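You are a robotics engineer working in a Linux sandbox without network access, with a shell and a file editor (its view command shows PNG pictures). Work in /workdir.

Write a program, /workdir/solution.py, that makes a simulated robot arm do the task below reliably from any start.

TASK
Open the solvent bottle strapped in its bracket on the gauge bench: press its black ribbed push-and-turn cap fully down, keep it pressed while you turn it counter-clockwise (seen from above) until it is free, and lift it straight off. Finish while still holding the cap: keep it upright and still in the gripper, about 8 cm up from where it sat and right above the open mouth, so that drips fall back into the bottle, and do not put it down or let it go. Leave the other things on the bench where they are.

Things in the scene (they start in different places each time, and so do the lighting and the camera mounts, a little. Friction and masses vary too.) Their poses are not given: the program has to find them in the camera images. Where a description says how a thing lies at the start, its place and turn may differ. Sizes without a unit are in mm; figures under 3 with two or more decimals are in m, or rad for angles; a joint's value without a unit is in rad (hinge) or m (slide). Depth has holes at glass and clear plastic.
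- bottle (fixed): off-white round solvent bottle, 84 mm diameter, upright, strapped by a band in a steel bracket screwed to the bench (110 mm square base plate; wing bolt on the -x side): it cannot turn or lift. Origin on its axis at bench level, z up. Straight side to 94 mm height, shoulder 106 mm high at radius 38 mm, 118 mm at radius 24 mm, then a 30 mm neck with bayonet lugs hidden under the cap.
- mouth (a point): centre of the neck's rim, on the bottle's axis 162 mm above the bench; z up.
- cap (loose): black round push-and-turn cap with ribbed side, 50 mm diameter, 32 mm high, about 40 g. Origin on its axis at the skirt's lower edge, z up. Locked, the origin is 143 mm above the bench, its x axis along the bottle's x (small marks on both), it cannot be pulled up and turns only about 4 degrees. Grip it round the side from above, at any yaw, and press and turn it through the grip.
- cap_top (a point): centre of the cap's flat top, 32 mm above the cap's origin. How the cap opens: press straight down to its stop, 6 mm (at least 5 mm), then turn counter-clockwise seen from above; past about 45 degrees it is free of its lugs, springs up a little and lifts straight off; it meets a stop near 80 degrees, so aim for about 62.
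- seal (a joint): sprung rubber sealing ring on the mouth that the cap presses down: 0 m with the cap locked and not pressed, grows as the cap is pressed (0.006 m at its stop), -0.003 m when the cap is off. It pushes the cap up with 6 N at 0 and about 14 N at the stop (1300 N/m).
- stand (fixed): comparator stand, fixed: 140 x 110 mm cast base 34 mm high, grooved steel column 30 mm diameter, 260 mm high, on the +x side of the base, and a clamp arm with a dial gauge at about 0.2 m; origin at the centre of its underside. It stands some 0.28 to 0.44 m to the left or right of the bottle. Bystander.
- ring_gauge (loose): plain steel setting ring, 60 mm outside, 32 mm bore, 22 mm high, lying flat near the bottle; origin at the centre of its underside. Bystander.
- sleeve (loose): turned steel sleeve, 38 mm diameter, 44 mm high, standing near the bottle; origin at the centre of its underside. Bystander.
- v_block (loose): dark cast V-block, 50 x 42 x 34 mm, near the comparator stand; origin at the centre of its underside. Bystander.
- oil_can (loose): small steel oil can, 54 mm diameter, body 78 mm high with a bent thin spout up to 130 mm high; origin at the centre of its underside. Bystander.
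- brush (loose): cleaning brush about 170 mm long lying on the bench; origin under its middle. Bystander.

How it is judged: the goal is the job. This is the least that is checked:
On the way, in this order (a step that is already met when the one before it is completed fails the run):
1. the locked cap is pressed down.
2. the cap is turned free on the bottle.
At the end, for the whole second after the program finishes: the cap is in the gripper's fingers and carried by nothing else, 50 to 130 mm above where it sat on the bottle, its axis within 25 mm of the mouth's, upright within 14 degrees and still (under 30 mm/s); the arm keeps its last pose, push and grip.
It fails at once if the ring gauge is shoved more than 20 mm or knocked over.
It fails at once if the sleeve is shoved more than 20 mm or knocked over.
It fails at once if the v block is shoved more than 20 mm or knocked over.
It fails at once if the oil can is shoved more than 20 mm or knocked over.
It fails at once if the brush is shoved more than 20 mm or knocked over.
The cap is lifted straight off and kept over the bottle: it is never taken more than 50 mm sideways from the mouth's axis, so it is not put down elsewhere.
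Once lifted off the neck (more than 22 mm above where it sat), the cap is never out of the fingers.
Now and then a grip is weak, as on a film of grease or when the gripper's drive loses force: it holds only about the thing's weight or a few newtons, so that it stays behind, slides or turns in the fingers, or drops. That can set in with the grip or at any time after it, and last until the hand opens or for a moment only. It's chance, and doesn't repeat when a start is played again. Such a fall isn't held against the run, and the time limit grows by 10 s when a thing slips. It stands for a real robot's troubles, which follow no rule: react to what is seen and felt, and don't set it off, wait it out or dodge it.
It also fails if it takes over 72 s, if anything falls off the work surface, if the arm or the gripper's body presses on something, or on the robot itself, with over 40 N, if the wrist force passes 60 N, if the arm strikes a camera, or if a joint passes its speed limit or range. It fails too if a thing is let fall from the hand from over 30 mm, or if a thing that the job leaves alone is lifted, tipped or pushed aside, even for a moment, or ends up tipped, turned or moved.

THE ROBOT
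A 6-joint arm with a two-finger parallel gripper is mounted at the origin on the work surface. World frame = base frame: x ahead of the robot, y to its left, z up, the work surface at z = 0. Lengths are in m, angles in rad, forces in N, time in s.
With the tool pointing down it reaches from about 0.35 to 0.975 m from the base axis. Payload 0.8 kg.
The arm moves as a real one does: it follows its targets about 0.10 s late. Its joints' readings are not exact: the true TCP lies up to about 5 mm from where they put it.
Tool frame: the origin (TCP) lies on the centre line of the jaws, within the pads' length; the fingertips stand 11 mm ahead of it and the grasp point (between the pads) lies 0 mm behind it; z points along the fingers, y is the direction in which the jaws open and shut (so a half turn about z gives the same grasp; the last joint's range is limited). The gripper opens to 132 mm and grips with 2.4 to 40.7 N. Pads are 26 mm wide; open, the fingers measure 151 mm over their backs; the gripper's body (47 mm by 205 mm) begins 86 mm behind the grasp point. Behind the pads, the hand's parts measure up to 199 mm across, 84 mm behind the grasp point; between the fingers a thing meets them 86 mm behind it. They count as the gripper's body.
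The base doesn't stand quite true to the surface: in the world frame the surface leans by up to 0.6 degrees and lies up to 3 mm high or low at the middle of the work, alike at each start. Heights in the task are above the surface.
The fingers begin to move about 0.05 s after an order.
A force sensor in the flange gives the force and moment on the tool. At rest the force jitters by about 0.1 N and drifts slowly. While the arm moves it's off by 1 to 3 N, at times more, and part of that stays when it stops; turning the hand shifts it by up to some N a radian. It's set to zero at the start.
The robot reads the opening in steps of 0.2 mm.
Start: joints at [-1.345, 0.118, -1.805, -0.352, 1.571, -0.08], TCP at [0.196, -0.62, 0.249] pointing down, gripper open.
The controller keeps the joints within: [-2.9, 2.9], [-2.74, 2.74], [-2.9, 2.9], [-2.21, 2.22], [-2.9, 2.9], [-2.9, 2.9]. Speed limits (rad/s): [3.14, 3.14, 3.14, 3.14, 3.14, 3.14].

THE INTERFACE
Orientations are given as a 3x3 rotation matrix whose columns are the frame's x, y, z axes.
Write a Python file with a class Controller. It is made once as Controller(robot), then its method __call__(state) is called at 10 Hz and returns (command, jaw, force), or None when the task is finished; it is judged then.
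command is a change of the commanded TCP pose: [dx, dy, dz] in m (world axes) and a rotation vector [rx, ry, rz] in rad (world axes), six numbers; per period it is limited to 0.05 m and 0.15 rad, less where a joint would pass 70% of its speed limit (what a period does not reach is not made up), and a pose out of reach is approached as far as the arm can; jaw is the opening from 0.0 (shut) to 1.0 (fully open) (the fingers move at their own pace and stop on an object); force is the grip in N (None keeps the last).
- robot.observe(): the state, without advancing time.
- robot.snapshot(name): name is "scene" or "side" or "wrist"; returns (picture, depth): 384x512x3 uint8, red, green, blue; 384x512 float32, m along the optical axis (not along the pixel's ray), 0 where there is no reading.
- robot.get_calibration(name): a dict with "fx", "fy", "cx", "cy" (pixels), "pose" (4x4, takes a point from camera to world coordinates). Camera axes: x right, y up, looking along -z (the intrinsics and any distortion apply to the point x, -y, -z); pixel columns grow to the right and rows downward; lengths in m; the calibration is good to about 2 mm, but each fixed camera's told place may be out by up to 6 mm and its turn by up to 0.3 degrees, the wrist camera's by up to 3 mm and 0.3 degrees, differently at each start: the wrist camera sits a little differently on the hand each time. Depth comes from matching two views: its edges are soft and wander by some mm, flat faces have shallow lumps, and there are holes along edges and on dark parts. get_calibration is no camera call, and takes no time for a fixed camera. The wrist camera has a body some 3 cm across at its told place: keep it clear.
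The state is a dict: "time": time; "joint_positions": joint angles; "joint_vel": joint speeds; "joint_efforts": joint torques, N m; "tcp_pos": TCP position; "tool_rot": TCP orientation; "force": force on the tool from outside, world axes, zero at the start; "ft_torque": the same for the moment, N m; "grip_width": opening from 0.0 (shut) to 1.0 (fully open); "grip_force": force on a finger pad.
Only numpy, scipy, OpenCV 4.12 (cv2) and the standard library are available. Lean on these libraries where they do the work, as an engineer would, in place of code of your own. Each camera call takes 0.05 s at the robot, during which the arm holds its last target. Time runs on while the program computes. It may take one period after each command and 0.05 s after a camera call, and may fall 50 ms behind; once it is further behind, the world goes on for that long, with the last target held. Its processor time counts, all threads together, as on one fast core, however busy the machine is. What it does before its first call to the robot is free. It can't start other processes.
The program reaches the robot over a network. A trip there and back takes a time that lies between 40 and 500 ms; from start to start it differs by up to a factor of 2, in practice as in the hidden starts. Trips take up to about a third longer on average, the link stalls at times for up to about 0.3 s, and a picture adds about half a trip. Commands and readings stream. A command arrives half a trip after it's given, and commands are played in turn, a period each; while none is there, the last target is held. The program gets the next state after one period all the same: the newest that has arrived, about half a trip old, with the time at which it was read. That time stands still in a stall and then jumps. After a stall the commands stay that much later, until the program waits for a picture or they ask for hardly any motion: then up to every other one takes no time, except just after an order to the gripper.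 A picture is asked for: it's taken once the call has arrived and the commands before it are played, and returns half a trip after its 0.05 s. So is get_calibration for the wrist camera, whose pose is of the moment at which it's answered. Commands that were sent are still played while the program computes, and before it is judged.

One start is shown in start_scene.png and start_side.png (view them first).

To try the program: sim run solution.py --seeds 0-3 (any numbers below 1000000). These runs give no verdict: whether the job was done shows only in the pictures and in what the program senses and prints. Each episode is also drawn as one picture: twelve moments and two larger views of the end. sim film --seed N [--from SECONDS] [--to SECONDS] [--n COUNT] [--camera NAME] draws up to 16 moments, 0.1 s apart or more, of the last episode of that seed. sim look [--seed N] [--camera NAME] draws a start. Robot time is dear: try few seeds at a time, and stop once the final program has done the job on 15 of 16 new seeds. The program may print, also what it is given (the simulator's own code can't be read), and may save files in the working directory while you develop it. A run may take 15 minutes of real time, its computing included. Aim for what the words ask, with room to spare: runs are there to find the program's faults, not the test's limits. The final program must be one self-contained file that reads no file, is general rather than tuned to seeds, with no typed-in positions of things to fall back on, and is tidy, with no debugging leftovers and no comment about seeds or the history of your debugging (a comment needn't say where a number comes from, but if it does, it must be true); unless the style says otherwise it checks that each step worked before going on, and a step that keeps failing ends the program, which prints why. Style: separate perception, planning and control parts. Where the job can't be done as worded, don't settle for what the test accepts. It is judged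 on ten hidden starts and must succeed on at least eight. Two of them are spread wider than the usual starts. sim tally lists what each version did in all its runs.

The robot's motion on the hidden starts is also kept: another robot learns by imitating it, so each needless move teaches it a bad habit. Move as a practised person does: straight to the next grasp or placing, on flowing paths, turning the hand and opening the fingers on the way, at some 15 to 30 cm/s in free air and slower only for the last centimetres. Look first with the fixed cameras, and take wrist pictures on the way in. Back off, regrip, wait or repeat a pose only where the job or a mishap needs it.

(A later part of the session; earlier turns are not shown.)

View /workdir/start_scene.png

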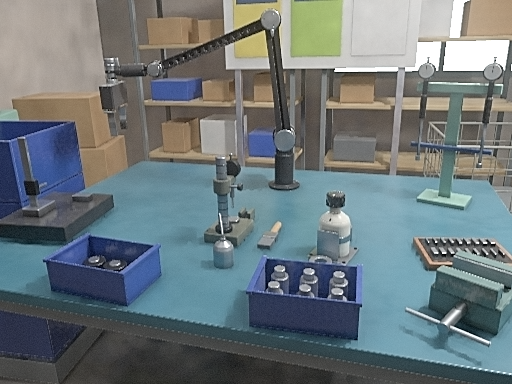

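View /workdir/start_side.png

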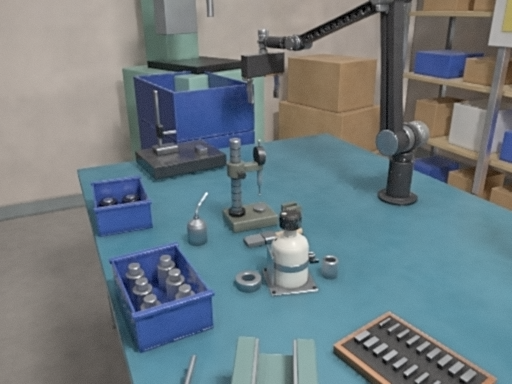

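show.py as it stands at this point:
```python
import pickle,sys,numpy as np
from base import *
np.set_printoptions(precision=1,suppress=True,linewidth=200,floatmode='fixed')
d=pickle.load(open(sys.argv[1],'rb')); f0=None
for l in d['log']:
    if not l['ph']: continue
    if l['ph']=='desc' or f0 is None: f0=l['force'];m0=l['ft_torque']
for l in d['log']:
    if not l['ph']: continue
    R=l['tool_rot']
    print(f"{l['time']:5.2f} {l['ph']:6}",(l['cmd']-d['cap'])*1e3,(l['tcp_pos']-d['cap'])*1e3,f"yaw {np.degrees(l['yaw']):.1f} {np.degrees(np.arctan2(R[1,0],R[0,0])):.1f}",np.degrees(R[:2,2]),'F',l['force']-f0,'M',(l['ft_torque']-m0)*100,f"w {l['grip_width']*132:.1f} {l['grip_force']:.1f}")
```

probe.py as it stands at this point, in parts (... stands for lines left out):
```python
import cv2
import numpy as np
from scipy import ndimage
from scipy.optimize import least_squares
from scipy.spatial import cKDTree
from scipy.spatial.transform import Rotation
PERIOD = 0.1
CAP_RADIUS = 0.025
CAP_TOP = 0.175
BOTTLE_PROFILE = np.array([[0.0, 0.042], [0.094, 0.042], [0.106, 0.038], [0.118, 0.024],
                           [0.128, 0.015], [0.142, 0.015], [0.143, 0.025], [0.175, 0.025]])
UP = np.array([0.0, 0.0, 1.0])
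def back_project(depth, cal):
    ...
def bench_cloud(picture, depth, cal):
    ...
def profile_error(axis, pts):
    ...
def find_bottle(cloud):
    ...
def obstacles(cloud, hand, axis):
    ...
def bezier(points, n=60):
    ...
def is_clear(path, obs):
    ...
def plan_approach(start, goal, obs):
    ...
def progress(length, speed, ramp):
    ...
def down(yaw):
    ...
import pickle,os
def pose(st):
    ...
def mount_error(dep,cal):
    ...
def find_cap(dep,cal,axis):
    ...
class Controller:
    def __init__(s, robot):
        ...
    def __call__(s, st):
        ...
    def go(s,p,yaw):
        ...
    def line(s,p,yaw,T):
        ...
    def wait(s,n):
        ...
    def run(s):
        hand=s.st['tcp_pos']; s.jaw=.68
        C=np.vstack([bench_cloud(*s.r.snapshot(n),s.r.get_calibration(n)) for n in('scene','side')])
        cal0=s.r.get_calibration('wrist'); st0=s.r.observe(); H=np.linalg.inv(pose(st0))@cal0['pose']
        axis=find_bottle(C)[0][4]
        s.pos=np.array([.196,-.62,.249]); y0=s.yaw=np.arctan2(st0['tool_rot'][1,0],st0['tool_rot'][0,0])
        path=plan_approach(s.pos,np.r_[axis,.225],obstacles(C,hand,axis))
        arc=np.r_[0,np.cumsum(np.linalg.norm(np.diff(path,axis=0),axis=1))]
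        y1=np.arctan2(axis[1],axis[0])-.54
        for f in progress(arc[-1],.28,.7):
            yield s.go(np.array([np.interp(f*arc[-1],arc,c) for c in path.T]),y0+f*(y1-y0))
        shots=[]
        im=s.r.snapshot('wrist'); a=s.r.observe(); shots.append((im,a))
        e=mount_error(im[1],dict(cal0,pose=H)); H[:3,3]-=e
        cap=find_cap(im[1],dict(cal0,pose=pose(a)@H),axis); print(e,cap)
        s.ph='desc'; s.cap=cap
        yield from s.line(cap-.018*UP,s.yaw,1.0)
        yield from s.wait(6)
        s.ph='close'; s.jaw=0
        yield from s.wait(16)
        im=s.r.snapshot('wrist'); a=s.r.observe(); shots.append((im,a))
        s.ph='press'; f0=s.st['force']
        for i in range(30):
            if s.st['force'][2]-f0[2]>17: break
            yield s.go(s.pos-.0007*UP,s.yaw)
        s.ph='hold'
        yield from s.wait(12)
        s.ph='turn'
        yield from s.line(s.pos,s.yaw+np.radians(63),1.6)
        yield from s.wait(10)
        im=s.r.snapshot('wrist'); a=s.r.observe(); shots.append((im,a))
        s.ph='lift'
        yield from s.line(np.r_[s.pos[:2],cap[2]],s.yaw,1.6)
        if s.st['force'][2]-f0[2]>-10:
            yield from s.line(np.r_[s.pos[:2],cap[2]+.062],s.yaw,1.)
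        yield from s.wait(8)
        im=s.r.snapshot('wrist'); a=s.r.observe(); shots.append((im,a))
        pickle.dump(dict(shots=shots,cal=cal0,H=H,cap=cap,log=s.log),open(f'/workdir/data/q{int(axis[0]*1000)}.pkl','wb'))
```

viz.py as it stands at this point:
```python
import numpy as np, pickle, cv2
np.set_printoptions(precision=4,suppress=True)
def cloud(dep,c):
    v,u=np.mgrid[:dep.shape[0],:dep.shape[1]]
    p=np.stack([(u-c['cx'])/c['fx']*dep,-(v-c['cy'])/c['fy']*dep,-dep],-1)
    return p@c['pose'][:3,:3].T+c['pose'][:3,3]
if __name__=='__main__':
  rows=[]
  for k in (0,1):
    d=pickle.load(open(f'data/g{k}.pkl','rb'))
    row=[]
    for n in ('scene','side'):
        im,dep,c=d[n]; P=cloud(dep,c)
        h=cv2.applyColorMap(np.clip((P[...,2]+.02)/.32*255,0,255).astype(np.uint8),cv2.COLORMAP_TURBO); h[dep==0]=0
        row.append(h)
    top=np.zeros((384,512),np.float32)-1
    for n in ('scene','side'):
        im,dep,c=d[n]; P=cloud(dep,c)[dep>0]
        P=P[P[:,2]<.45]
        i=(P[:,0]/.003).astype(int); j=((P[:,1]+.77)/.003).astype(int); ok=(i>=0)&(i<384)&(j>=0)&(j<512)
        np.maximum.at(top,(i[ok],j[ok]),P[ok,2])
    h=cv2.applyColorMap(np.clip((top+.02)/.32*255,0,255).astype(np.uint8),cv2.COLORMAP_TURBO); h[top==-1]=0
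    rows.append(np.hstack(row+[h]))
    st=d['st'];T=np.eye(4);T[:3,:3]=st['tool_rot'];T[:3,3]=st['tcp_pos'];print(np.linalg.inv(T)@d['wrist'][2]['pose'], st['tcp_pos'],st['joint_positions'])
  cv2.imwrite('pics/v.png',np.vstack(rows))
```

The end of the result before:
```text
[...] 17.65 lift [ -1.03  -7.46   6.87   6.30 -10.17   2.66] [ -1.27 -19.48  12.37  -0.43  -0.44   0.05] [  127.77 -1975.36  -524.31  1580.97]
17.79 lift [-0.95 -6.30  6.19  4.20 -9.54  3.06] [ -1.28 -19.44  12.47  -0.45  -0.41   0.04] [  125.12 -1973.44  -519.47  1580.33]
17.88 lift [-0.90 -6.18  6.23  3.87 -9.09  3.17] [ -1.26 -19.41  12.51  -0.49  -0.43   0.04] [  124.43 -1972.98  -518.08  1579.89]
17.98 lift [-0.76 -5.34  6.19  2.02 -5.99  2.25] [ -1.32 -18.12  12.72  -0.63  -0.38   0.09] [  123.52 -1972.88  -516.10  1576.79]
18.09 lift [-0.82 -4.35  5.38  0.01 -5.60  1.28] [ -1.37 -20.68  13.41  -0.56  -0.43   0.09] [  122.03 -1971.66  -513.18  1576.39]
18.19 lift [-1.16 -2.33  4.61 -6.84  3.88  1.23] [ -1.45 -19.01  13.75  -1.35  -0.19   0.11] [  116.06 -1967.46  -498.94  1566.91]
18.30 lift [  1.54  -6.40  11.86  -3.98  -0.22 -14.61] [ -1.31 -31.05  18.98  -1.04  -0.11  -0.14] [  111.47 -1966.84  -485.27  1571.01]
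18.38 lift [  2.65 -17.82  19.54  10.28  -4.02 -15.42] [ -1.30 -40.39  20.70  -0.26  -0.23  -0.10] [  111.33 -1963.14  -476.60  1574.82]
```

```bash
cd /workdir; python3 - <<'E'
s=open('probe.py').read()
s=s[:s.index("        s.ph='desc'")]+'''        s.ph='desc'; s.cap=cap
        def shot(tag):
            im=s.r.snapshot('wrist'); a=s.r.observe(); shots.append((im,a))
            pickle.dump(dict(shots=shots,cal=cal0,H=H,cap=cap),open(f'/workdir/data/q{int(axis[0]*1000)}.pkl','wb'))
        yield from s.line(cap-.018*UP,s.yaw,1.0)
        yield from s.wait(4)
        s.ph='close'; s.jaw=0; f0=s.st['force']; m0=s.st['ft_torque']
        yield from s.wait(6)
        shot('')
        s.ph='press'
        for i in range(30):
            if s.st['force'][2]-f0[2]>12: break
            yield s.go(s.pos-.001*UP,s.yaw)
        s.ph='hold'
        shot('')
        s.ph='turn'
        yield from s.line(s.pos,s.yaw+np.radians(63),1.6)
        yield from s.wait(3)
        shot('')
        s.ph='unload'
        yield from s.line(np.r_[s.pos[:2],cap[2]-.018],s.yaw,1.)
        s.ph='lift'
        for i in range(90):
            m=s.st['ft_torque']-m0; side=np.array([-m[1],m[0],0])/.195; fz=s.st['force'][2]-f0[2]
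            if s.st['tcp_pos'][2]>cap[2]+.015: break
            yield s.go(s.pos+np.clip(side*.00008,-.0006,.0006)+UP*np.clip(.001*(1+fz/6),-.001,.001),s.yaw)
            if i==15: shot('')
        shot('')
        s.ph='end'
        yield from s.wait(3)
'''
open('probe.py','w').write(s)
E
cat > shots.py <<'E'
import sys,pickle
from probe import *
np.set_printoptions(precision=1,suppress=True)
rows=[]
for f in sys.argv[1:]:
    d=pickle.load(open(f,'rb')); row=[]
    for (im,dep),a in d['shots']:
        cal=dict(d['cal'],pose=d['H']); P=back_project(dep,cal)
        m=(dep>0)&(np.linalg.norm(P[...,:2],axis=2)<.016)&(P[...,2]>-.04)
        A=np.c_[P[m][:,:2],np.ones(m.sum())]; pl=np.linalg.lstsq(A,P[m][:,2],rcond=None)[0]
        mm=ndimage.binary_fill_holes(ndimage.binary_closing((dep>0)&(abs(P[...,2]-P[...,:2]@pl[:2]-pl[2])<.002)&(abs(P[...,1])<.03)))
        lab,n=ndimage.label(ndimage.binary_opening(mm,iterations=2)); mm=lab==np.bincount(lab[m]).argmax()
        o=d['H'][:3,3]; rays=back_project(np.ones_like(dep),cal)-o; Q=o+rays*((pl[2]-o[2])/rays[...,2:])
        e=Q[mm&~ndimage.binary_erosion(mm)][:,:2]; e=e[abs(e[:,1])<.019] if pl[2]<0 else e
        r=least_squares(lambda c:np.hypot(*(e-c[:2]).T)-c[2],np.r_[e.mean(0),.025],loss='cauchy',f_scale=.001).x
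        print(f"{a['time']:.1f}",r*1e3,f'{pl[2]*1e3:.1f}',np.degrees(pl[:2]), ((pose(a)@np.r_[r[:2],pl[2],1])[:3]-d['cap'])*1e3)
        row.append(im[100:360,120:370,::-1])
    rows.append(np.hstack(row+[row[0]*0]*(6-len(row))))
cv2.imwrite('pics/v.png',np.vstack(rows))
E
rm data/l*; sim run probe.py --seeds 0-1; for f in data/l*.pkl; do python3 show.py $f | awk '/turn/{t++; if(t%3)next} /desc|close|press/{u++; if(u%3)next} 1'; done; python3 shots.py data/q*
```

View /workdir/pics/v.png

```text
seed 0: ran (22.09 s, 0.07 s of it while the program computed)
  peaks (forces smoothed over 0.04 s; joint_speed as a share of its limit): {'wrist_N': 5.12, 'joint_speed': 0.47}
  printed:
    [ 0.00014911 -0.00106689  0.        ] [0.56448198 0.25308614 0.18115355]
seed 1: ran (22.66 s, 0.07 s of it while the program computed)
  peaks (forces smoothed over 0.04 s; joint_speed as a share of its limit): {'wrist_N': 21.32, 'joint_speed': 0.37}
  printed:
    [ 2.41530611e-05 -4.19978041e-03  0.00000000e+00] [ 0.42008033 -0.18492446  0.17618259]
seed 0 drawn, picture: /workdir/pics/film_14_0.png
seed 1 drawn, picture: /workdir/pics/film_14_1.png
2 run
 4.62 desc   [ 4.1  5.7 37.3] [ 4.9  7.6 49.3] yaw -53.7 -53.6 [0.0 0.0] F [ 0.4 -0.2  0.3] M [ 1.3  0.6 -0.3] w 89.9 0.0
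 4.92 desc   [1.6 2.3 4.3] [ 4.9  6.6 46.5] yaw -53.7 -53.7 [ 0.1 -0.0] F [-0.1  0.2  0.5] M [ 1.4  0.5 -0.7] w 89.9 0.0
 5.19 desc   [  0.0   0.0 -17.6] [ 2.9  4.7 23.0] yaw -53.7 -53.7 [0.0 0.1] F [ 0.7 -0.1  1.8] M [ 0.4 -0.7  0.5] w 89.9 0.0
 5.53 desc   [  0.0   0.0 -18.0] [ 0.2  0.9 -8.5] yaw -53.7 -53.7 [-0.1 -0.0] F [1.1 0.4 0.9] M [1.1 0.4 1.2] w 89.9 0.0
 5.83 close  [  0.0   0.0 -18.0] [ -0.3  -0.2 -17.3] yaw -53.7 -53.7 [-0.0 -0.1] F [ 0.2 -0.0  0.8] M [ 1.2 -0.1  0.0] w 89.9 0.0
 6.10 close  [  0.0   0.0 -18.0] [ -0.1  -0.1 -17.2] yaw -53.7 -53.7 [ 0.0 -0.0] F [-0.2  0.3  0.9] M [ 1.5 -0.2 -0.6] w 89.9 0.0
 6.98 press  [  0.0   0.0 -19.0] [  1.6   2.7 -17.2] yaw -53.7 -54.0 [0.5 0.6] F [ 2.6  0.3 -0.5] M [ -1.4 -34.5  -2.2] w 49.6 40.0
 7.28 press  [  0.0   0.0 -22.0] [  1.6   2.7 -17.2] yaw -53.7 -54.0 [0.4 0.6] F [ 2.9 -0.2 -0.1] M [ -6.5 -42.1  -2.3] w 49.6 40.0
 7.61 press  [  0.0   0.0 -25.0] [  1.7   2.5 -18.6] yaw -53.7 -53.7 [0.4 0.5] F [-2.7  3.6  7.3] M [67.8 53.3  0.9] w 49.6 40.0
 7.88 press  [  0.0   0.0 -28.0] [  2.0   2.3 -20.2] yaw -53.7 -53.7 [0.5 0.5] F [-3.8  4.1  9.6] M [82.9 82.6  2.8] w 49.6 40.0
 8.18 press  [  0.0   0.0 -31.0] [  2.2   2.0 -22.4] yaw -53.7 -53.7 [0.5 0.4] F [-5.8  5.3 12.7] M [105.8 125.2   3.3] w 49.6 40.0
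 9.05 turn   [  0.0   0.0 -31.0] [  2.6   1.9 -23.4] yaw -50.5 -53.7 [0.8 0.2] F [-10.7   7.6  17.5] M [154.6 211.0   4.2] w 49.6 40.0
 9.33 turn   [  0.0   0.0 -31.0] [  2.7   1.9 -23.4] yaw -35.3 -53.1 [0.9 0.2] F [-10.0   7.5  17.2] M [149.5 198.4  -6.4] w 49.6 40.0
 9.62 turn   [  0.0   0.0 -31.0] [  3.2   2.5 -23.4] yaw -15.6 -45.2 [1.0 0.4] F [-9.1  8.4 17.2] M [156.0 188.6 -10.4] w 49.6 40.0
 9.96 turn   [  0.0   0.0 -31.0] [  3.4   2.4 -23.4] yaw 2.4 -24.2 [1.0 0.4] F [-8.0  9.9 15.7] M [153.0 185.3  -7.0] w 49.6 40.0
10.23 turn   [  0.0   0.0 -31.0] [  3.6   2.5 -23.4] yaw 9.2 -6.3 [1.0 0.4] F [-7.4 11.6 18.0] M [153.1 179.6  -5.9] w 49.6 40.0
10.53 turn   [  0.0   0.0 -31.0] [  3.8   3.1 -23.4] yaw 9.3 6.3 [1.1 0.5] F [-8.5 13.8 16.8] M [168.5 190.6  -1.4] w 49.6 40.0
11.35 unload [  0.0   0.0 -30.9] [  3.9   3.2 -23.4] yaw 9.3 8.9 [1.1 0.5] F [-7.7 14.0 17.0] M [168.5 187.8  -1.8] w 49.6 40.0
11.46 unload [  0.0   0.0 -30.2] [  3.9   3.2 -23.4] yaw 9.3 9.0 [1.1 0.5] F [-7.9 14.0 17.2] M [168.5 187.1  -1.7] w 49.6 40.0
11.57 unload [  0.0   0.0 -28.8] [  3.9   3.2 -23.4] yaw 9.3 9.0 [1.1 0.5] F [-7.9 13.9 16.8] M [168.0 187.8  -1.4] w 49.6 40.0
11.66 unload [  0.0   0.0 -26.7] [  3.9   3.2 -23.4] yaw 9.3 9.0 [1.1 0.5] F [-7.7 13.9 17.3] M [168.0 188.8  -1.7] w 49.6 40.0
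11.76 unload [  0.0   0.0 -24.5] [  3.9   3.2 -23.4] yaw 9.3 9.0 [1.1 0.5] F [-7.7 14.0 17.2] M [167.8 187.0  -2.1] w 49.6 40.0
11.86 unload [  0.0   0.0 -22.3] [  3.9   3.2 -23.4] yaw 9.3 9.0 [1.1 0.5] F [-7.8 14.0 17.1] M [166.8 188.1  -1.7] w 49.6 40.0
11.97 unload [  0.0   0.0 -20.2] [  3.9   3.2 -23.4] yaw 9.3 9.0 [1.1 0.5] F [-7.5 13.5 16.8] M [163.4 179.3  -1.8] w 49.6 40.0
12.07 unload [  0.0   0.0 -18.8] [  3.9   3.2 -23.3] yaw 9.3 9.0 [1.0 0.6] F [-5.3 12.5 15.9] M [140.3 138.4  -1.9] w 49.6 40.0
12.13 unload [  0.0   0.0 -18.1] [  3.8   3.2 -23.4] yaw 9.3 9.0 [1.0 0.6] F [-4.2 11.7 15.7] M [124.0 110.8  -1.7] w 49.6 40.0
12.24 unload [  0.0   0.0 -18.0] [  3.7   3.2 -22.6] yaw 9.3 9.1 [0.9 0.7] F [ 0.1  9.6 12.0] M [73.7 23.0  3.7] w 49.6 40.0
12.38 lift   [ -0.1   0.3 -17.0] [  3.6   3.2 -20.5] yaw 9.3 9.2 [0.9 0.7] F [1.9 7.7 9.1] M [ 50.2 -17.9   4.6] w 49.6 40.0
12.47 lift   [ -0.0   0.5 -16.0] [  3.6   3.2 -19.2] yaw 9.3 9.2 [0.9 0.7] F [3.2 7.6 8.6] M [ 36.6 -42.9   7.4] w 49.6 40.0
12.57 lift   [  0.2   0.7 -15.0] [  3.5   3.2 -18.2] yaw 9.3 9.2 [0.8 0.7] F [4.2 7.2 7.5] M [ 25.0 -62.1   7.2] w 49.6 40.0
12.68 lift   [  0.4   0.8 -14.0] [  3.5   3.2 -17.9] yaw 9.3 9.3 [0.8 0.7] F [4.5 7.3 7.3] M [ 22.0 -67.4   9.0] w 49.6 40.0
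12.78 lift   [  0.7   0.9 -13.0] [  3.0   3.1 -17.8] yaw 9.3 9.3 [0.7 0.7] F [3.9 6.8 6.9] M [ 20.5 -63.5   9.3] w 49.6 40.0
12.88 lift   [  0.9   0.9 -12.0] [  2.4   3.0 -17.4] yaw 9.3 9.3 [0.6 0.6] F [4.4 6.6 5.8] M [ 14.8 -62.3   8.6] w 49.6 40.0
12.96 lift   [  1.2   1.0 -11.0] [  1.9   3.0 -17.1] yaw 9.3 9.3 [0.5 0.6] F [4.4 6.6 5.8] M [ 14.0 -59.4   9.5] w 49.6 40.0
13.04 lift   [  1.4   1.1 -10.0] [  1.4   3.1 -17.0] yaw 9.3 9.3 [0.4 0.6] F [4.0 6.1 5.7] M [ 12.7 -58.0   9.4] w 49.6 40.0
13.16 lift   [ 1.7  1.1 -9.0] [  1.0   3.3 -16.1] yaw 9.3 9.3 [0.3 0.7] F [4.8 5.8 3.5] M [  9.6 -85.9   8.9] w 49.6 40.0
13.28 lift   [ 2.0  1.1 -8.0] [  0.8   3.5 -15.1] yaw 9.3 9.3 [0.2 0.7] F [6.3 6.4 1.9] M [  10.8 -103.9    8.6] w 49.6 40.0
13.37 lift   [ 2.5  1.2 -7.0] [  0.7   3.6 -14.6] yaw 9.3 9.2 [0.2 0.8] F [7.0 6.1 1.4] M [   6.0 -114.5    8.5] w 49.6 40.0
13.47 lift   [ 2.9  1.2 -6.0] [  0.7   3.7 -14.1] yaw 9.3 9.2 [0.1 0.8] F [ 7.8  5.3 -0.1] M [  -5.3 -134.0    8.0] w 49.6 40.0
13.57 lift   [ 3.5  1.2 -5.0] [  0.6   3.8 -14.0] yaw 9.3 9.1 [0.1 0.9] F [ 9.8  4.4 -2.2] M [ -25.5 -172.3    6.8] w 49.6 40.0
13.58 lift   [ 4.1  1.1 -4.4] [  0.6   3.8 -13.9] yaw 9.3 9.1 [0.1 0.9] F [ 9.1  4.4 -2.3] M [ -23.6 -170.6    6.3] w 49.6 40.0
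13.68 lift   [ 4.7  1.0 -3.8] [  0.6   3.8 -13.3] yaw 9.3 9.1 [0.0 0.9] F [ 9.3  4.6 -2.4] M [ -21.7 -161.3    7.3] w 49.6 40.0
13.86 lift   [ 5.3  0.9 -3.2] [  0.7   3.7 -12.1] yaw 9.3 9.1 [-0.1  0.8] F [ 8.3  5.3 -2.9] M [ -17.3 -144.8    7.8] w 49.6 40.0
14.53 lift   [ 5.9  0.8 -2.7] [ 1.2  3.1 -8.4] yaw 9.3 9.5 [-0.7  0.5] F [ 0.9  8.3 -1.1] M [ 44.5 -17.2   9.2] w 49.6 40.0
14.62 lift   [ 5.9  1.0 -1.8] [ 1.4  3.0 -7.6] yaw 9.3 9.5 [-0.7  0.4] F [ 0.8  8.8 -1.1] M [52.5 -0.9  9.1] w 49.6 40.0
14.68 lift   [ 5.9  1.2 -1.0] [ 1.9  2.9 -7.0] yaw 9.3 9.4 [-0.6  0.4] F [ 0.5  8.6 -0.9] M [55.8  3.0 10.0] w 49.6 40.0
14.81 lift   [ 5.9  1.5 -0.2] [ 2.4  2.1 -5.6] yaw 9.3 9.1 [-0.5  0.2] F [-1.1  8.8 -0.3] M [69.2 33.7 10.6] w 49.6 40.0
14.93 lift   [5.8 1.7 0.8] [ 2.5  2.2 -5.5] yaw 9.3 9.1 [-0.6  0.2] F [-2.0  9.3 -1.2] M [72.5 48.4 10.0] w 49.6 40.0
14.99 lift   [5.6 2.0 1.6] [ 2.5  2.2 -5.4] yaw 9.3 9.2 [-0.6  0.2] F [-2.5  9.7 -1.2] M [78.8 59.2  9.5] w 49.6 40.0
15.09 lift   [5.4 2.4 2.4] [ 2.8  2.4 -5.0] yaw 9.3 9.5 [-0.6  0.2] F [-3.1  9.3 -1.1] M [87.9 70.5  9.9] w 49.6 40.0
15.19 lift   [5.1 2.7 3.2] [ 3.1  2.5 -4.1] yaw 9.3 9.7 [-0.5  0.1] F [-3.7  9.7 -1.8] M [93.0 80.7 10.1] w 49.6 40.0
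15.35 lift   [4.7 3.1 3.9] [ 3.3  2.6 -2.5] yaw 9.3 9.6 [-0.4  0.1] F [-2.8  9.5 -1.6] M [88.6 76.3  8.2] w 49.6 40.0
15.45 lift   [4.4 3.5 4.6] [ 3.9 -0.4 -0.2] yaw 9.3 9.3 [-0.3 -0.5] F [ 2.3  5.4 -5.0] M [ -0.5 -34.5  11.0] w 49.6 40.0
15.53 lift   [4.6 3.5 4.8] [ 3.6 -0.3 -0.0] yaw 9.3 9.1 [-0.4 -0.6] F [  5.9   3.9 -10.5] M [ -55.9 -105.5    6.0] w 49.6 40.0
15.65 lift   [5.0 3.2 4.0] [ 3.2 -0.2  0.2] yaw 9.3 8.9 [-0.3 -0.4] F [  8.2   2.3 -13.9] M [ -82.5 -162.4   -3.4] w 49.6 40.0
15.72 lift   [5.6 2.9 3.0] [ 3.0 -0.2  0.4] yaw 9.3 8.8 [-0.3 -0.3] F [ 10.1   1.6 -15.6] M [-100.5 -197.2   -5.2] w 49.8 40.0
15.82 lift   [6.2 2.5 2.0] [1.0 0.4 0.1] yaw 9.3 9.0 [-0.7 -0.3] F [ 2.6  5.5 -9.3] M [-22.4 -47.1   8.4] w 49.6 40.0
15.94 lift   [6.4 2.4 1.5] [-0.5  0.7  0.3] yaw 9.3 9.1 [-1.0 -0.6] F [  2.8   4.9 -10.9] M [-28.3 -44.3   8.2] w 49.6 40.0
16.03 lift   [6.6 2.3 0.7] [-0.6  0.8  0.4] yaw 9.3 9.2 [-1.0 -0.6] F [  0.8   4.5 -10.5] M [-33.2 -27.2   8.6] w 49.6 40.0
16.13 lift   [ 6.7  2.1 -0.1] [-0.6  0.7  0.2] yaw 9.3 8.9 [-0.8 -0.1] F [  0.6   5.1 -10.1] M [-15.3 -14.7   8.4] w 49.6 40.0
16.23 lift   [ 6.7  2.1 -0.7] [-0.4  0.6  0.1] yaw 9.3 9.3 [-0.7 -0.0] F [ -0.2   6.3 -10.2] M [-8.1  5.4 10.8] w 49.6 40.0
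16.36 lift   [ 6.7  2.0 -1.5] [ 0.1  0.5 -0.1] yaw 9.3 9.6 [-0.7 -0.3] F [-3.6  6.9 -8.2] M [10.6 74.1 17.3] w 49.6 40.0
16.42 lift   [ 6.4  2.1 -1.8] [ 0.8  0.4 -0.2] yaw 9.3 9.5 [-0.6 -0.4] F [-4.1  6.5 -7.3] M [ 8.7 84.0 18.1] w 49.6 40.0
16.55 lift   [ 6.1  2.1 -2.0] [ 2.7  0.3 -0.3] yaw 9.3 9.4 [-0.4 -0.5] F [-3.9  5.8 -6.1] M [-8.0 79.6 16.3] w 49.6 40.0
16.62 lift   [ 5.7  2.1 -2.1] [ 3.7  0.4 -0.3] yaw 9.3 9.4 [-0.3 -0.4] F [-3.0  5.6 -5.1] M [-15.8  70.6  16.6] w 49.6 40.0
16.74 lift   [ 5.5  2.0 -1.9] [ 5.4  0.5 -0.3] yaw 9.3 9.3 [-0.1 -0.4] F [-2.7  4.9 -4.2] M [-28.5  56.8  14.6] w 49.6 40.0
16.86 lift   [ 5.2  1.9 -1.6] [ 5.9  0.7 -0.3] yaw 9.3 9.3 [-0.0 -0.4] F [-3.0  4.5 -3.9] M [-27.9  64.6  13.9] w 49.6 40.0
16.95 lift   [ 5.0  1.8 -1.3] [ 6.1  0.8 -0.3] yaw 9.3 9.3 [ 0.0 -0.3] F [-3.3  4.0 -3.6] M [-30.0  64.6  13.1] w 49.6 40.0
17.04 lift   [ 4.7  1.7 -0.9] [ 6.1  0.8 -0.2] yaw 9.3 9.3 [ 0.0 -0.3] F [-3.4  3.8 -3.7] M [-32.4  66.3  12.9] w 49.6 40.0
17.15 lift   [ 4.4  1.5 -0.5] [ 6.1  0.8 -0.2] yaw 9.3 9.3 [ 0.0 -0.3] F [-3.1  4.1 -3.6] M [-31.9  65.8  12.5] w 49.6 40.0
17.24 lift   [ 4.2  1.4 -0.1] [ 6.1  0.8 -0.3] yaw 9.3 9.3 [ 0.0 -0.3] F [-3.1  4.2 -3.7] M [-31.8  66.8  13.5] w 49.6 40.0
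17.35 lift   [3.9 1.3 0.3] [ 6.1  0.8 -0.2] yaw 9.3 9.3 [ 0.0 -0.3] F [-3.0  4.0 -4.0] M [-34.6  61.3  13.0] w 49.6 40.0
17.46 lift   [3.6 1.1 0.6] [ 6.0  0.8 -0.2] yaw 9.3 9.4 [-0.0 -0.3] F [-2.1  3.5 -3.5] M [-42.0  47.3  12.1] w 49.6 40.0
17.52 lift   [3.4 1.0 1.0] [ 5.9  0.9 -0.2] yaw 9.3 9.4 [-0.0 -0.3] F [-0.9  3.0 -4.7] M [-53.3  25.9  11.9] w 49.6 40.0
17.64 lift   [3.3 0.7 1.3] [5.5 1.1 0.3] yaw 9.3 9.4 [-0.0 -0.3] F [ 0.8  2.2 -7.0] M [-77.3 -13.7  10.0] w 49.6 40.0
17.72 lift   [3.4 0.4 1.1] [5.2 1.3 0.6] yaw 9.3 8.8 [-0.0 -0.2] F [ 1.9  2.8 -8.0] M [-81.2 -25.7   6.0] w 49.6 40.0
17.77 lift   [3.5 0.1 0.8] [5.1 1.5 0.8] yaw 9.3 8.9 [ 0.0 -0.1] F [-2.4  3.3 -1.4] M [-41.0  31.8  10.4] w 49.6 40.0
17.87 lift   [ 3.4 -0.1  1.5] [5.0 2.3 2.5] yaw 9.3 9.7 [0.2 0.1] F [-2.2  5.1 -1.7] M [-10.9  62.6  13.4] w 49.6 40.0
17.99 lift   [ 3.1 -0.1  2.2] [4.9 2.4 3.0] yaw 9.3 9.6 [0.3 0.2] F [-2.2  5.1 -2.8] M [-12.4  46.8  12.8] w 49.6 40.0
18.07 lift   [ 2.9 -0.2  2.8] [4.8 2.4 3.1] yaw 9.3 9.5 [0.3 0.3] F [-1.8  5.4 -2.8] M [-10.4  41.6  12.7] w 49.6 40.0
18.24 lift   [ 2.7 -0.2  3.3] [4.8 2.3 3.1] yaw 9.3 9.4 [0.4 0.4] F [-1.5  5.8 -2.5] M [ 6.3 37.7 11.0] w 49.6 40.0
18.34 lift   [ 2.6 -0.2  3.9] [4.8 2.3 3.1] yaw 9.3 9.4 [0.4 0.4] F [-1.2  6.3 -2.5] M [15.7 34.0 11.1] w 49.6 40.0
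18.44 lift   [ 2.4 -0.1  4.5] [4.8 2.2 3.1] yaw 9.3 9.4 [0.4 0.4] F [-1.2  6.6 -2.2] M [20.4 27.4  9.7] w 49.6 40.0
18.55 lift   [ 2.3 -0.0  5.1] [4.7 2.3 3.3] yaw 9.3 9.5 [0.3 0.3] F [-0.7  6.2 -1.9] M [14.0 15.9 10.1] w 49.6 40.0
18.66 lift   [2.3 0.0 5.8] [4.6 2.5 4.1] yaw 9.3 9.6 [0.2 0.1] F [-0.1  6.0 -1.4] M [13.7 17.7 10.1] w 49.6 40.0
18.75 lift   [2.2 0.1 6.6] [4.6 2.5 5.0] yaw 9.3 9.7 [0.2 0.0] F [ 0.2  5.6 -0.7] M [ 9.9 11.4  9.8] w 49.6 40.0
18.86 lift   [2.1 0.1 7.4] [4.6 2.5 5.8] yaw 9.3 9.6 [0.3 0.0] F [ 0.6  5.6 -0.2] M [6.8 3.7 9.2] w 49.6 40.0
18.93 lift   [2.1 0.1 8.4] [4.4 2.2 6.4] yaw 9.3 9.6 [0.3 0.1] F [0.9 5.5 0.2] M [ 4.8 -0.8 10.3] w 49.6 40.0
19.02 lift   [2.1 0.2 9.4] [3.3 1.5 6.3] yaw 9.3 9.4 [0.2 0.1] F [0.5 5.3 0.1] M [ 3.6 -2.7  8.9] w 49.6 40.0
19.10 lift   [ 2.1  0.2 10.4] [2.9 1.4 6.5] yaw 9.3 9.4 [0.2 0.1] F [ 0.8  5.7 -0.3] M [ 5.1 -1.0  9.8] w 49.6 40.0
19.23 lift   [ 2.2  0.2 11.3] [1.6 0.8 6.6] yaw 9.3 9.3 [0.0 0.1] F [ 1.1  5.3 -0.1] M [ 3.9 -1.5  9.3] w 49.6 40.0
19.33 lift   [ 2.2  0.2 12.3] [1.0 0.8 6.8] yaw 9.3 9.3 [-0.1  0.1] F [ 0.9  5.5 -0.0] M [ 5.3 -0.1 10.5] w 49.6 40.0
19.39 lift   [ 2.2  0.2 13.3] [0.6 0.9 6.8] yaw 9.3 9.3 [-0.1  0.1] F [ 1.5  5.3 -0.5] M [ 4.3 -0.9 10.0] w 49.6 40.0
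19.49 lift   [ 2.2  0.3 14.2] [0.1 1.2 7.1] yaw 9.3 9.3 [-0.2  0.1] F [ 1.1  5.3 -0.1] M [ 4.6 -1.1  9.7] w 49.6 40.0
19.65 lift   [ 2.2  0.3 15.2] [0.8 0.7 9.7] yaw 9.3 9.3 [-0.1  0.1] F [0.0 5.7 0.1] M [ 4.1 -0.6 10.3] w 49.6 40.0
19.74 lift   [ 2.2  0.3 16.2] [ 1.3  0.4 11.3] yaw 9.3 9.3 [-0.1  0.0] F [ 0.0  5.2 -0.2] M [4.3 1.0 9.3] w 49.6 40.0
19.84 lift   [ 2.2  0.3 17.2] [ 1.4  0.3 12.5] yaw 9.3 9.3 [-0.0  0.0] F [ 0.5  5.1 -0.5] M [5.4 0.8 9.8] w 49.6 40.0
19.92 lift   [ 2.2  0.3 18.1] [ 1.5  0.2 13.5] yaw 9.3 9.3 [-0.0  0.0] F [ 0.6  5.4 -0.2] M [4.2 0.1 9.7] w 49.6 40.0
20.06 lift   [ 2.2  0.3 19.1] [ 1.6  0.2 14.8] yaw 9.3 9.3 [-0.0  0.0] F [-0.2  5.8 -0.3] M [ 4.7 -0.3  9.3] w 49.6 40.0
20.14 lift   [ 2.2  0.4 20.0] [ 1.6  0.2 15.6] yaw 9.3 9.3 [-0.0  0.0] F [ 0.3  5.9 -0.4] M [ 4.4  0.2 10.5] w 49.6 40.0
20.86 end    [ 2.2  0.4 20.0] [ 1.7  0.2 20.5] yaw 9.3 9.3 [-0.0 -0.0] F [ 0.5  4.8 -0.3] M [ 4.1 -0.2  7.7] w 49.6 40.0
20.93 end    [ 2.2  0.4 20.0] [ 1.7  0.2 20.6] yaw 9.3 9.3 [0.0 0.0] F [ 0.6  5.0 -0.2] M [ 4.7 -0.2  9.7] w 49.6 40.0
21.06 end    [ 2.2  0.4 20.0] [ 1.7  0.2 20.5] yaw 9.3 9.3 [-0.0  0.0] F [0.5 5.1 0.1] M [ 3.8 -1.8  8.0] w 49.6 40.0
 6.04 desc   [-5.9 -1.1 33.1] [-8.0  0.0 44.3] yaw -6.6 -6.5 [-0.0  0.1] F [ 0.6 -0.1 -0.4] M [0.6 0.1 0.4] w 89.9 0.0
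 6.35 desc   [-2.4 -0.4  2.6] [-4.0  0.4 41.6] yaw -6.6 -6.6 [0.4 0.2] F [ 0.3 -0.1  0.4] M [ 1.2 -0.4  0.1] w 89.9 0.0
 6.59 desc   [ -0.0  -0.0 -17.6] [-2.6  0.1 16.8] yaw -6.6 -6.7 [0.1 0.1] F [-0.1 -0.6 -1.2] M [-0.7  0.4 -0.7] w 89.9 0.0
 6.93 desc   [  0.0   0.0 -18.0] [ -0.9  -0.0 -15.0] yaw -6.6 -6.6 [-0.1 -0.0] F [0.4 0.1 0.2] M [-0.1 -0.9  0.2] w 89.9 0.0
 7.19 close  [  0.0   0.0 -18.0] [  0.1   0.3 -17.0] yaw -6.6 -6.6 [0.1 0.0] F [0.4 0.1 0.0] M [ 0.1 -0.2  0.1] w 89.9 0.0
 7.54 close  [  0.0   0.0 -18.0] [  0.1   0.3 -17.0] yaw -6.6 -6.6 [0.1 0.0] F [ 0.9  0.4 -0.4] M [-0.5 -0.9 -1.0] w 81.4 0.0
 8.28 press  [  0.0   0.0 -19.0] [ -0.5   0.1 -17.7] yaw -6.6 -6.3 [-0.0  0.0] F [ 0.6 -0.2 -0.6] M [-0.2 -2.1  1.8] w 50.4 3.9
 8.54 press  [  0.0   0.0 -22.0] [ -0.4   0.1 -17.8] yaw -6.6 -6.3 [-0.0  0.0] F [ 0.4 -0.2 -0.1] M [-2.4  4.5  1.8] w 50.4 3.9
 8.87 press  [  0.0   0.0 -25.0] [ -0.5   0.1 -21.0] yaw -6.6 -6.5 [-0.1  0.0] F [ 0.3  0.0 -0.1] M [ 0.1 -0.4  0.6] w 50.4 3.9
 9.19 press  [  0.0   0.0 -28.0] [ -0.3   0.1 -24.0] yaw -6.6 -6.6 [-0.0  0.0] F [ 0.3 -0.9  0.4] M [-0.8 -0.8  1.7] w 50.4 3.9
 9.45 press  [  0.0   0.0 -31.0] [ -0.3   0.2 -26.6] yaw -6.6 -6.6 [-0.0  0.0] F [ 0.4 -0.1  0.2] M [ 0.3 -2.0  1.3] w 50.4 3.9
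 9.78 press  [  0.0   0.0 -34.0] [ -0.3   0.2 -29.9] yaw -6.6 -6.6 [-0.0  0.0] F [ 0.4 -0.8  0.1] M [-1.3 -1.0  0.7] w 50.4 3.9
10.08 press  [  0.0   0.0 -37.0] [ -0.3   0.2 -32.9] yaw -6.6 -6.6 [-0.0  0.0] F [0.5 0.2 0.3] M [ 0.1 -0.9  0.7] w 50.2 3.9
10.32 press  [  0.0   0.0 -40.0] [ -0.3   0.2 -35.0] yaw -6.6 -6.6 [-0.0  0.0] F [ 0.6 -0.7  0.3] M [-1.6 -1.4  1.0] w 50.2 3.9
10.67 press  [  0.0   0.0 -43.0] [ -0.3   0.2 -38.6] yaw -6.6 -6.6 [-0.0  0.0] F [ 1.1 -0.3  0.8] M [-0.2 -2.7  0.2] w 50.2 3.9
10.99 press  [  0.0   0.0 -46.0] [ -0.3   0.2 -41.8] yaw -6.6 -6.6 [-0.0  0.0] F [ 0.5  0.2 -0.2] M [ 0.7 -1.5  0.8] w 49.8 3.9
11.90 turn   [  0.0   0.0 -48.0] [ -0.3   0.2 -47.5] yaw -3.5 -6.6 [-0.0  0.0] F [ 0.6  0.1 -0.1] M [0.8 0.6 1.6] w 49.4 3.9
12.20 turn   [  0.0   0.0 -48.0] [ -0.4   0.3 -47.7] yaw 11.7 -5.6 [-0.0  0.0] F [ 0.7 -0.1  0.2] M [ 4.2 -1.6  0.9] w 49.2 3.9
12.53 turn   [  0.0   0.0 -48.0] [ -0.6   0.8 -47.6] yaw 31.4 6.0 [-0.1  0.1] F [-0.6  0.6  0.2] M [ 4.2  2.0 -0.5] w 49.2 3.9
12.84 turn   [  0.0   0.0 -48.0] [ -1.0   1.5 -47.7] yaw 49.5 25.8 [-0.1  0.3] F [-2.5 -3.4  0.1] M [ 0.4 11.7  1.9] w 49.0 3.9
13.13 turn   [  0.0   0.0 -48.0] [ -1.5   2.0 -48.0] yaw 56.3 44.7 [-0.2  0.4] F [-1.7 -6.4  0.4] M [-4.6 20.0  7.8] w 49.0 3.9
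13.44 turn   [  0.0   0.0 -48.0] [ -1.8   2.3 -48.2] yaw 56.4 54.8 [-0.3  0.4] F [-2.5 -6.4 -0.0] M [-5.7 29.6  6.2] w 49.4 3.9
14.13 unload [  0.0   0.0 -47.8] [ -1.8   2.0 -48.3] yaw 56.4 56.4 [-0.2  0.2] F [-3.2 -6.1 -0.1] M [13.9 58.0  6.6] w 49.4 3.9
14.21 unload [  0.0   0.0 -46.3] [ -1.8   2.0 -48.3] yaw 56.4 56.4 [-0.2  0.2] F [-3.4 -6.1  0.3] M [16.9 58.9  6.1] w 49.4 3.9
14.33 unload [  0.0   0.0 -42.8] [ -1.8   2.0 -48.3] yaw 56.4 56.5 [-0.2  0.2] F [-3.6 -6.0  0.1] M [17.1 63.1  6.7] w 49.4 3.9
14.43 unload [  0.0   0.0 -38.0] [ -1.8   1.9 -48.3] yaw 56.4 56.5 [-0.2  0.2] F [-3.6 -6.0 -0.0] M [17.0 63.2  6.5] w 49.4 3.9
14.47 unload [  0.0   0.0 -33.0] [ -1.8   1.9 -48.3] yaw 56.4 56.5 [-0.2  0.2] F [-3.6 -6.1  0.1] M [17.2 63.1  6.4] w 49.4 3.9
14.62 unload [  0.0   0.0 -28.0] [ -2.4   1.2 -48.8] yaw 56.4 56.5 [-0.4  0.0] F [-2.9 -6.4 -0.0] M [15.0 51.9  6.5] w 49.4 3.9
14.72 unload [  0.0   0.0 -23.2] [ -4.3  -1.7 -48.4] yaw 56.4 56.4 [-0.8 -0.4] F [-3.0 -7.2 -0.9] M [ 5.7 48.5  7.7] w 49.4 3.9
14.83 unload [  0.0   0.0 -19.7] [ -4.4  -2.0 -42.8] yaw 56.4 57.0 [-0.8 -0.4] F [-3.7 -7.0 -1.9] M [ 3.1 51.3  8.7] w 49.8 3.4
14.93 unload [  0.0   0.0 -18.2] [ -2.7   0.4 -33.8] yaw 56.4 56.8 [-0.5  0.1] F [-4.0 -6.3 -1.0] M [18.2 73.1  8.2] w 50.4 3.9
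15.03 unload [  0.0   0.0 -18.0] [ -2.0   1.5 -28.1] yaw 56.4 56.3 [-0.3  0.4] F [-4.7 -6.0 -1.2] M [26.6 80.5  7.6] w 50.4 3.9
15.10 lift   [ -0.3   0.1 -17.2] [ -1.9   0.7 -25.1] yaw 56.4 56.1 [-0.3  0.2] F [-4.5 -5.2 -0.2] M [21.5 78.2  7.1] w 50.4 3.9
15.18 lift   [ -0.7   0.2 -16.2] [ -1.5   1.3 -21.5] yaw 56.4 56.1 [-0.2  0.3] F [-4.3 -5.7 -0.5] M [20.2 76.8  6.9] w 50.4 3.9
15.34 lift   [ -1.0   0.3 -15.3] [ -1.2   1.7 -18.0] yaw 56.4 56.1 [-0.2  0.4] F [-4.3 -5.9 -1.1] M [25.1 78.8  6.6] w 50.4 3.9
15.42 lift   [ -1.3   0.4 -14.5] [ -1.2   1.6 -17.8] yaw 56.4 56.1 [-0.2  0.4] F [-4.4 -6.1 -0.8] M [24.8 75.5  6.7] w 50.4 3.9
15.50 lift   [ -1.6   0.5 -13.6] [ -1.4   1.4 -17.3] yaw 56.4 56.2 [-0.2  0.3] F [-4.1 -6.3 -0.9] M [22.3 75.7  7.0] w 50.4 3.9
15.62 lift   [ -1.9   0.6 -12.8] [ -1.5   1.2 -16.2] yaw 56.4 56.2 [-0.2  0.3] F [-3.0 -6.3 -0.6] M [20.4 72.3  7.1] w 50.4 3.9
15.73 lift   [ -2.2   0.7 -11.9] [ -1.6   1.1 -14.8] yaw 56.4 56.2 [-0.1  0.3] F [-2.8 -5.6 -0.8] M [21.4 71.9  7.1] w 50.4 3.9
15.83 lift   [ -2.5   0.7 -11.0] [ -1.6   1.0 -13.8] yaw 56.4 56.2 [-0.1  0.3] F [-3.7 -5.6 -1.0] M [20.8 73.6  7.1] w 50.4 3.9
15.89 lift   [ -2.8   0.8 -10.2] [ -1.7   0.9 -13.3] yaw 56.4 56.2 [-0.1  0.3] F [-3.7 -5.7 -1.1] M [22.1 73.0  7.6] w 50.4 3.9
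16.02 lift   [-3.1  0.9 -9.3] [ -1.9   0.6 -12.1] yaw 56.4 56.2 [-0.1  0.3] F [-3.5 -6.1 -0.8] M [21.1 70.5  7.2] w 50.4 3.9
16.13 lift   [-3.4  1.0 -8.5] [ -2.1   0.3 -11.2] yaw 56.4 56.2 [-0.1  0.2] F [-3.7 -5.8 -1.0] M [19.1 69.6  7.4] w 50.4 3.9
16.20 lift   [-3.7  1.1 -7.6] [ -2.2   0.2 -10.6] yaw 56.4 56.2 [-0.0  0.2] F [-3.3 -6.4 -1.3] M [16.6 65.6  6.8] w 50.4 3.9
16.32 lift   [-3.9  1.2 -6.9] [-2.3  0.0 -9.4] yaw 56.4 56.3 [0.0 0.0] F [-3.3 -6.6 -0.5] M [10.3 59.5  7.3] w 50.4 3.9
16.40 lift   [-4.2  1.2 -6.0] [-2.4 -0.1 -8.6] yaw 56.4 56.3 [ 0.1 -0.0] F [-3.5 -7.1 -0.8] M [ 6.6 53.6  6.9] w 50.4 3.9
16.53 lift   [-4.4  1.2 -5.1] [-2.6 -0.3 -7.3] yaw 56.4 56.3 [ 0.2 -0.2] F [-2.2 -6.8 -0.9] M [ 1.6 41.2  7.0] w 50.4 3.9
16.61 lift   [-4.6  1.2 -4.2] [-2.7 -0.4 -6.7] yaw 56.4 56.3 [ 0.2 -0.3] F [-1.6 -6.9 -1.2] M [-0.9 38.0  6.6] w 50.4 3.9
17.18 lift   [-4.7  1.2 -3.4] [-3.1 -0.9 -2.8] yaw 56.4 56.3 [ 0.3 -0.4] F [ 0.5 -8.6 -0.6] M [-28.8  -5.9   7.2] w 50.2 3.9
17.30 lift   [-4.7  1.1 -2.5] [-3.2 -1.0 -2.8] yaw 56.4 56.3 [ 0.3 -0.5] F [ 0.3 -8.8 -0.6] M [-27.9  -7.6   7.2] w 50.2 3.9
17.41 lift   [-4.7  1.0 -1.6] [-3.2 -1.0 -2.8] yaw 56.4 56.3 [ 0.3 -0.5] F [ 0.8 -9.2 -0.8] M [-36.0 -11.3   7.6] w 50.2 3.9
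17.52 lift   [-4.6  0.8 -0.8] [-3.3 -1.3 -2.6] yaw 56.4 56.2 [ 0.1 -0.2] F [ 0.4 -8.9 -1.5] M [-31.6  -8.2   8.0] w 50.2 3.9
17.60 lift   [-4.6  0.7 -0.0] [-3.6 -1.7 -2.3] yaw 56.4 56.1 [ 0.0 -0.1] F [-0.0 -8.8 -2.0] M [-29.1  -5.6   8.3] w 50.2 3.9
17.67 lift   [-4.6  0.6  0.6] [-3.8 -1.9 -2.1] yaw 56.4 56.1 [ 0.0 -0.1] F [-0.3 -8.9 -1.4] M [-31.5  -6.2   8.4] w 50.2 3.9
17.81 lift   [-4.6  0.5  1.4] [-4.0 -2.3 -1.4] yaw 56.4 56.0 [-0.0 -0.2] F [-0.1 -8.5 -1.2] M [-32.9  -4.8   8.2] w 50.2 3.9
17.90 lift   [-4.5  0.3  2.2] [-4.0 -2.4 -0.7] yaw 56.4 56.0 [-0.1 -0.1] F [ 0.1 -8.1 -1.5] M [-31.0  -1.8   7.7] w 50.2 3.9
18.00 lift   [-4.5  0.2  3.0] [-3.8 -1.9  0.6] yaw 56.4 56.1 [ 0.1 -0.2] F [ 0.4 -8.7 -0.6] M [-38.7 -10.3   7.3] w 50.2 3.9
18.11 lift   [-4.5  0.0  3.9] [-3.7 -1.6  1.8] yaw 56.4 56.2 [ 0.2 -0.3] F [ 1.2 -9.2 -0.7] M [-43.4 -20.4   7.3] w 50.0 3.9
18.21 lift   [-4.4 -0.1  4.8] [-3.6 -1.5  2.8] yaw 56.4 56.2 [ 0.2 -0.3] F [ 0.8 -9.7 -1.3] M [-49.6 -26.8   7.7] w 49.8 3.9
18.32 lift   [-4.3 -0.3  5.5] [-3.5 -1.3  3.6] yaw 56.4 56.3 [ 0.2 -0.3] F [  1.9 -10.3  -1.0] M [-54.5 -36.2   7.5] w 49.8 3.9
18.38 lift   [-4.1 -0.6  6.4] [-3.6 -1.4  4.0] yaw 56.4 56.3 [ 0.2 -0.3] F [  2.0 -10.1  -0.6] M [-56.6 -39.5   8.3] w 49.6 3.9
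18.51 lift   [-4.0 -0.8  7.3] [-3.2 -0.8  6.1] yaw 56.4 56.3 [ 0.3 -0.2] F [ 2.1 -9.9 -0.2] M [-56.3 -43.0   8.0] w 47.8 3.7
18.59 lift   [-3.8 -1.0  8.2] [-3.4 -1.0  6.2] yaw 56.4 56.3 [ 0.2 -0.2] F [ 2.5 -9.9 -0.1] M [-57.2 -54.2   7.5] w 47.6 3.9
18.71 lift   [-3.6 -1.3  9.2] [-3.7 -1.5  6.5] yaw 56.4 56.3 [ 0.2 -0.3] F [  2.8 -10.1  -0.7] M [-63.7 -57.0   7.7] w 47.4 3.9
18.76 lift   [-3.3 -1.5 10.1] [-4.2  0.2  7.3] yaw 56.4 56.4 [0.0 0.2] F [  0.1 -12.7   5.8] M [-64.2  15.7   8.7] w 43.4 4.9
18.87 lift   [-3.4 -1.8 11.1] [-8.2  8.3  8.5] yaw 56.4 57.1 [-0.2  0.6] F [-1.2 -8.2  1.6] M [-36.0   5.7   9.1] w 6.9 2.7
19.01 lift   [-3.4 -1.9 12.1] [-7.4  5.3  8.9] yaw 56.4 57.1 [-0.0 -0.2] F [ -0.1 -10.5  -0.5] M [-43.2  -3.0   8.5] w 0.4 0.0
19.11 lift   [-3.4 -2.1 13.0] [-6.6  2.9  8.8] yaw 56.4 56.8 [-0.2  0.0] F [-0.7 -8.9  0.9] M [-28.2  -0.8   7.6] w 0.4 0.7
19.20 lift   [-3.4 -2.2 14.0] [-6.1  1.1  8.9] yaw 56.4 56.6 [-0.3  0.2] F [-0.5 -8.2 -0.1] M [-26.0   0.0   8.6] w 0.4 0.0
19.27 lift   [-3.4 -2.3 15.0] [-5.8 -0.3  9.1] yaw 56.4 56.4 [-0.4  0.2] F [-0.6 -8.4 -0.8] M [-28.2  -0.3   8.3] w 0.4 0.0
19.41 lift   [-3.4 -2.4 15.9] [-4.2 -2.4 11.6] yaw 56.4 56.4 [-0.1 -0.1] F [-0.2 -8.7 -1.0] M [-30.6  -0.9   7.6] w 0.4 0.0
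19.50 lift   [-3.4 -2.6 16.7] [-3.8 -2.8 13.0] yaw 56.4 56.3 [-0.0 -0.1] F [ 0.1 -8.3 -0.4] M [-27.9  -1.9   8.2] w 0.4 0.0
19.60 lift   [-3.4 -2.7 17.6] [-3.7 -2.9 14.2] yaw 56.4 56.3 [-0.0 -0.1] F [ 0.7 -7.9 -0.6] M [-28.5  -1.1   6.9] w 0.4 0.0
19.71 lift   [-3.4 -2.8 18.5] [-3.6 -2.8 15.4] yaw 56.4 56.3 [ 0.0 -0.1] F [-0.0 -8.5  0.1] M [-27.8   0.2   7.7] w 0.4 0.0
20.27 end    [-3.4 -2.8 18.5] [-3.8 -2.6 19.0] yaw 56.4 56.4 [-0.0 -0.0] F [ 0.0 -8.3 -0.6] M [-27.9  -0.0   7.5] w 0.4 0.0
20.38 end    [-3.4 -2.8 18.5] [-3.7 -2.5 19.1] yaw 56.4 56.4 [ 0.0 -0.0] F [ 0.1 -8.5 -0.4] M [-29.0   0.2   7.7] w 0.4 0.0
20.48 end    [-3.4 -2.8 18.5] [-3.8 -2.5 19.0] yaw 56.4 56.4 [-0.0 -0.0] F [ 0.3 -8.6 -0.6] M [-29.1  -1.3   6.9] w 0.4 0.0
4.3 [ 2.5  7.1 22.6] 50.0 [-0.3  0.4] [-0.   0.1  0.1]
6.9 [-0.8  0.  23.1] -18.8 [-0.6 -0.5] [0.9 3.1 1.6]
8.7 [-0.8  0.1 23. ] -18.9 [-0.5 -0.4] [ 1.7  2.4 -4.5]
11.2 [-0.7 -0.  23.1] -18.9 [-0.  -0.6] [ 2.8  2.9 -4.5]
14.4 [-0.7 -0.  23.2] -18.7 [-0.1 -0.4] [0.5 3.  9.5]
20.7 [47.5 19.8 62.6] -12.1 [63.9 34.1] [ 51.8 -11.7  32.7]
5.7 [ 8.2 -1.3 22.5] 44.4 [-0.4  0.7] [-0.1 -0.1  0.1]
8.2 [-1.8 -0.4 23. ] -17.4 [0.4 0.6] [-2.2  0.7 -0.3]
11.6 [266554.5  -4013.  266570.6] 6.1 [ 4.1 -0.6] [265229.  -26847.4   -115.2]
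14.0 [-18.3  -2.8  32.6] 11.0 [-21.3  -0.7] [-14.4 -11.6 -59.3]
17.1 [ 1.9 -0.3 22.8] -3.6 [-0.6  0.4] [-2.3  0.8  0.7]
20.2 [23.1 -0.  85.1] -15.1 [25.3 34.3] [ 9.1 16.7 34.2]
```

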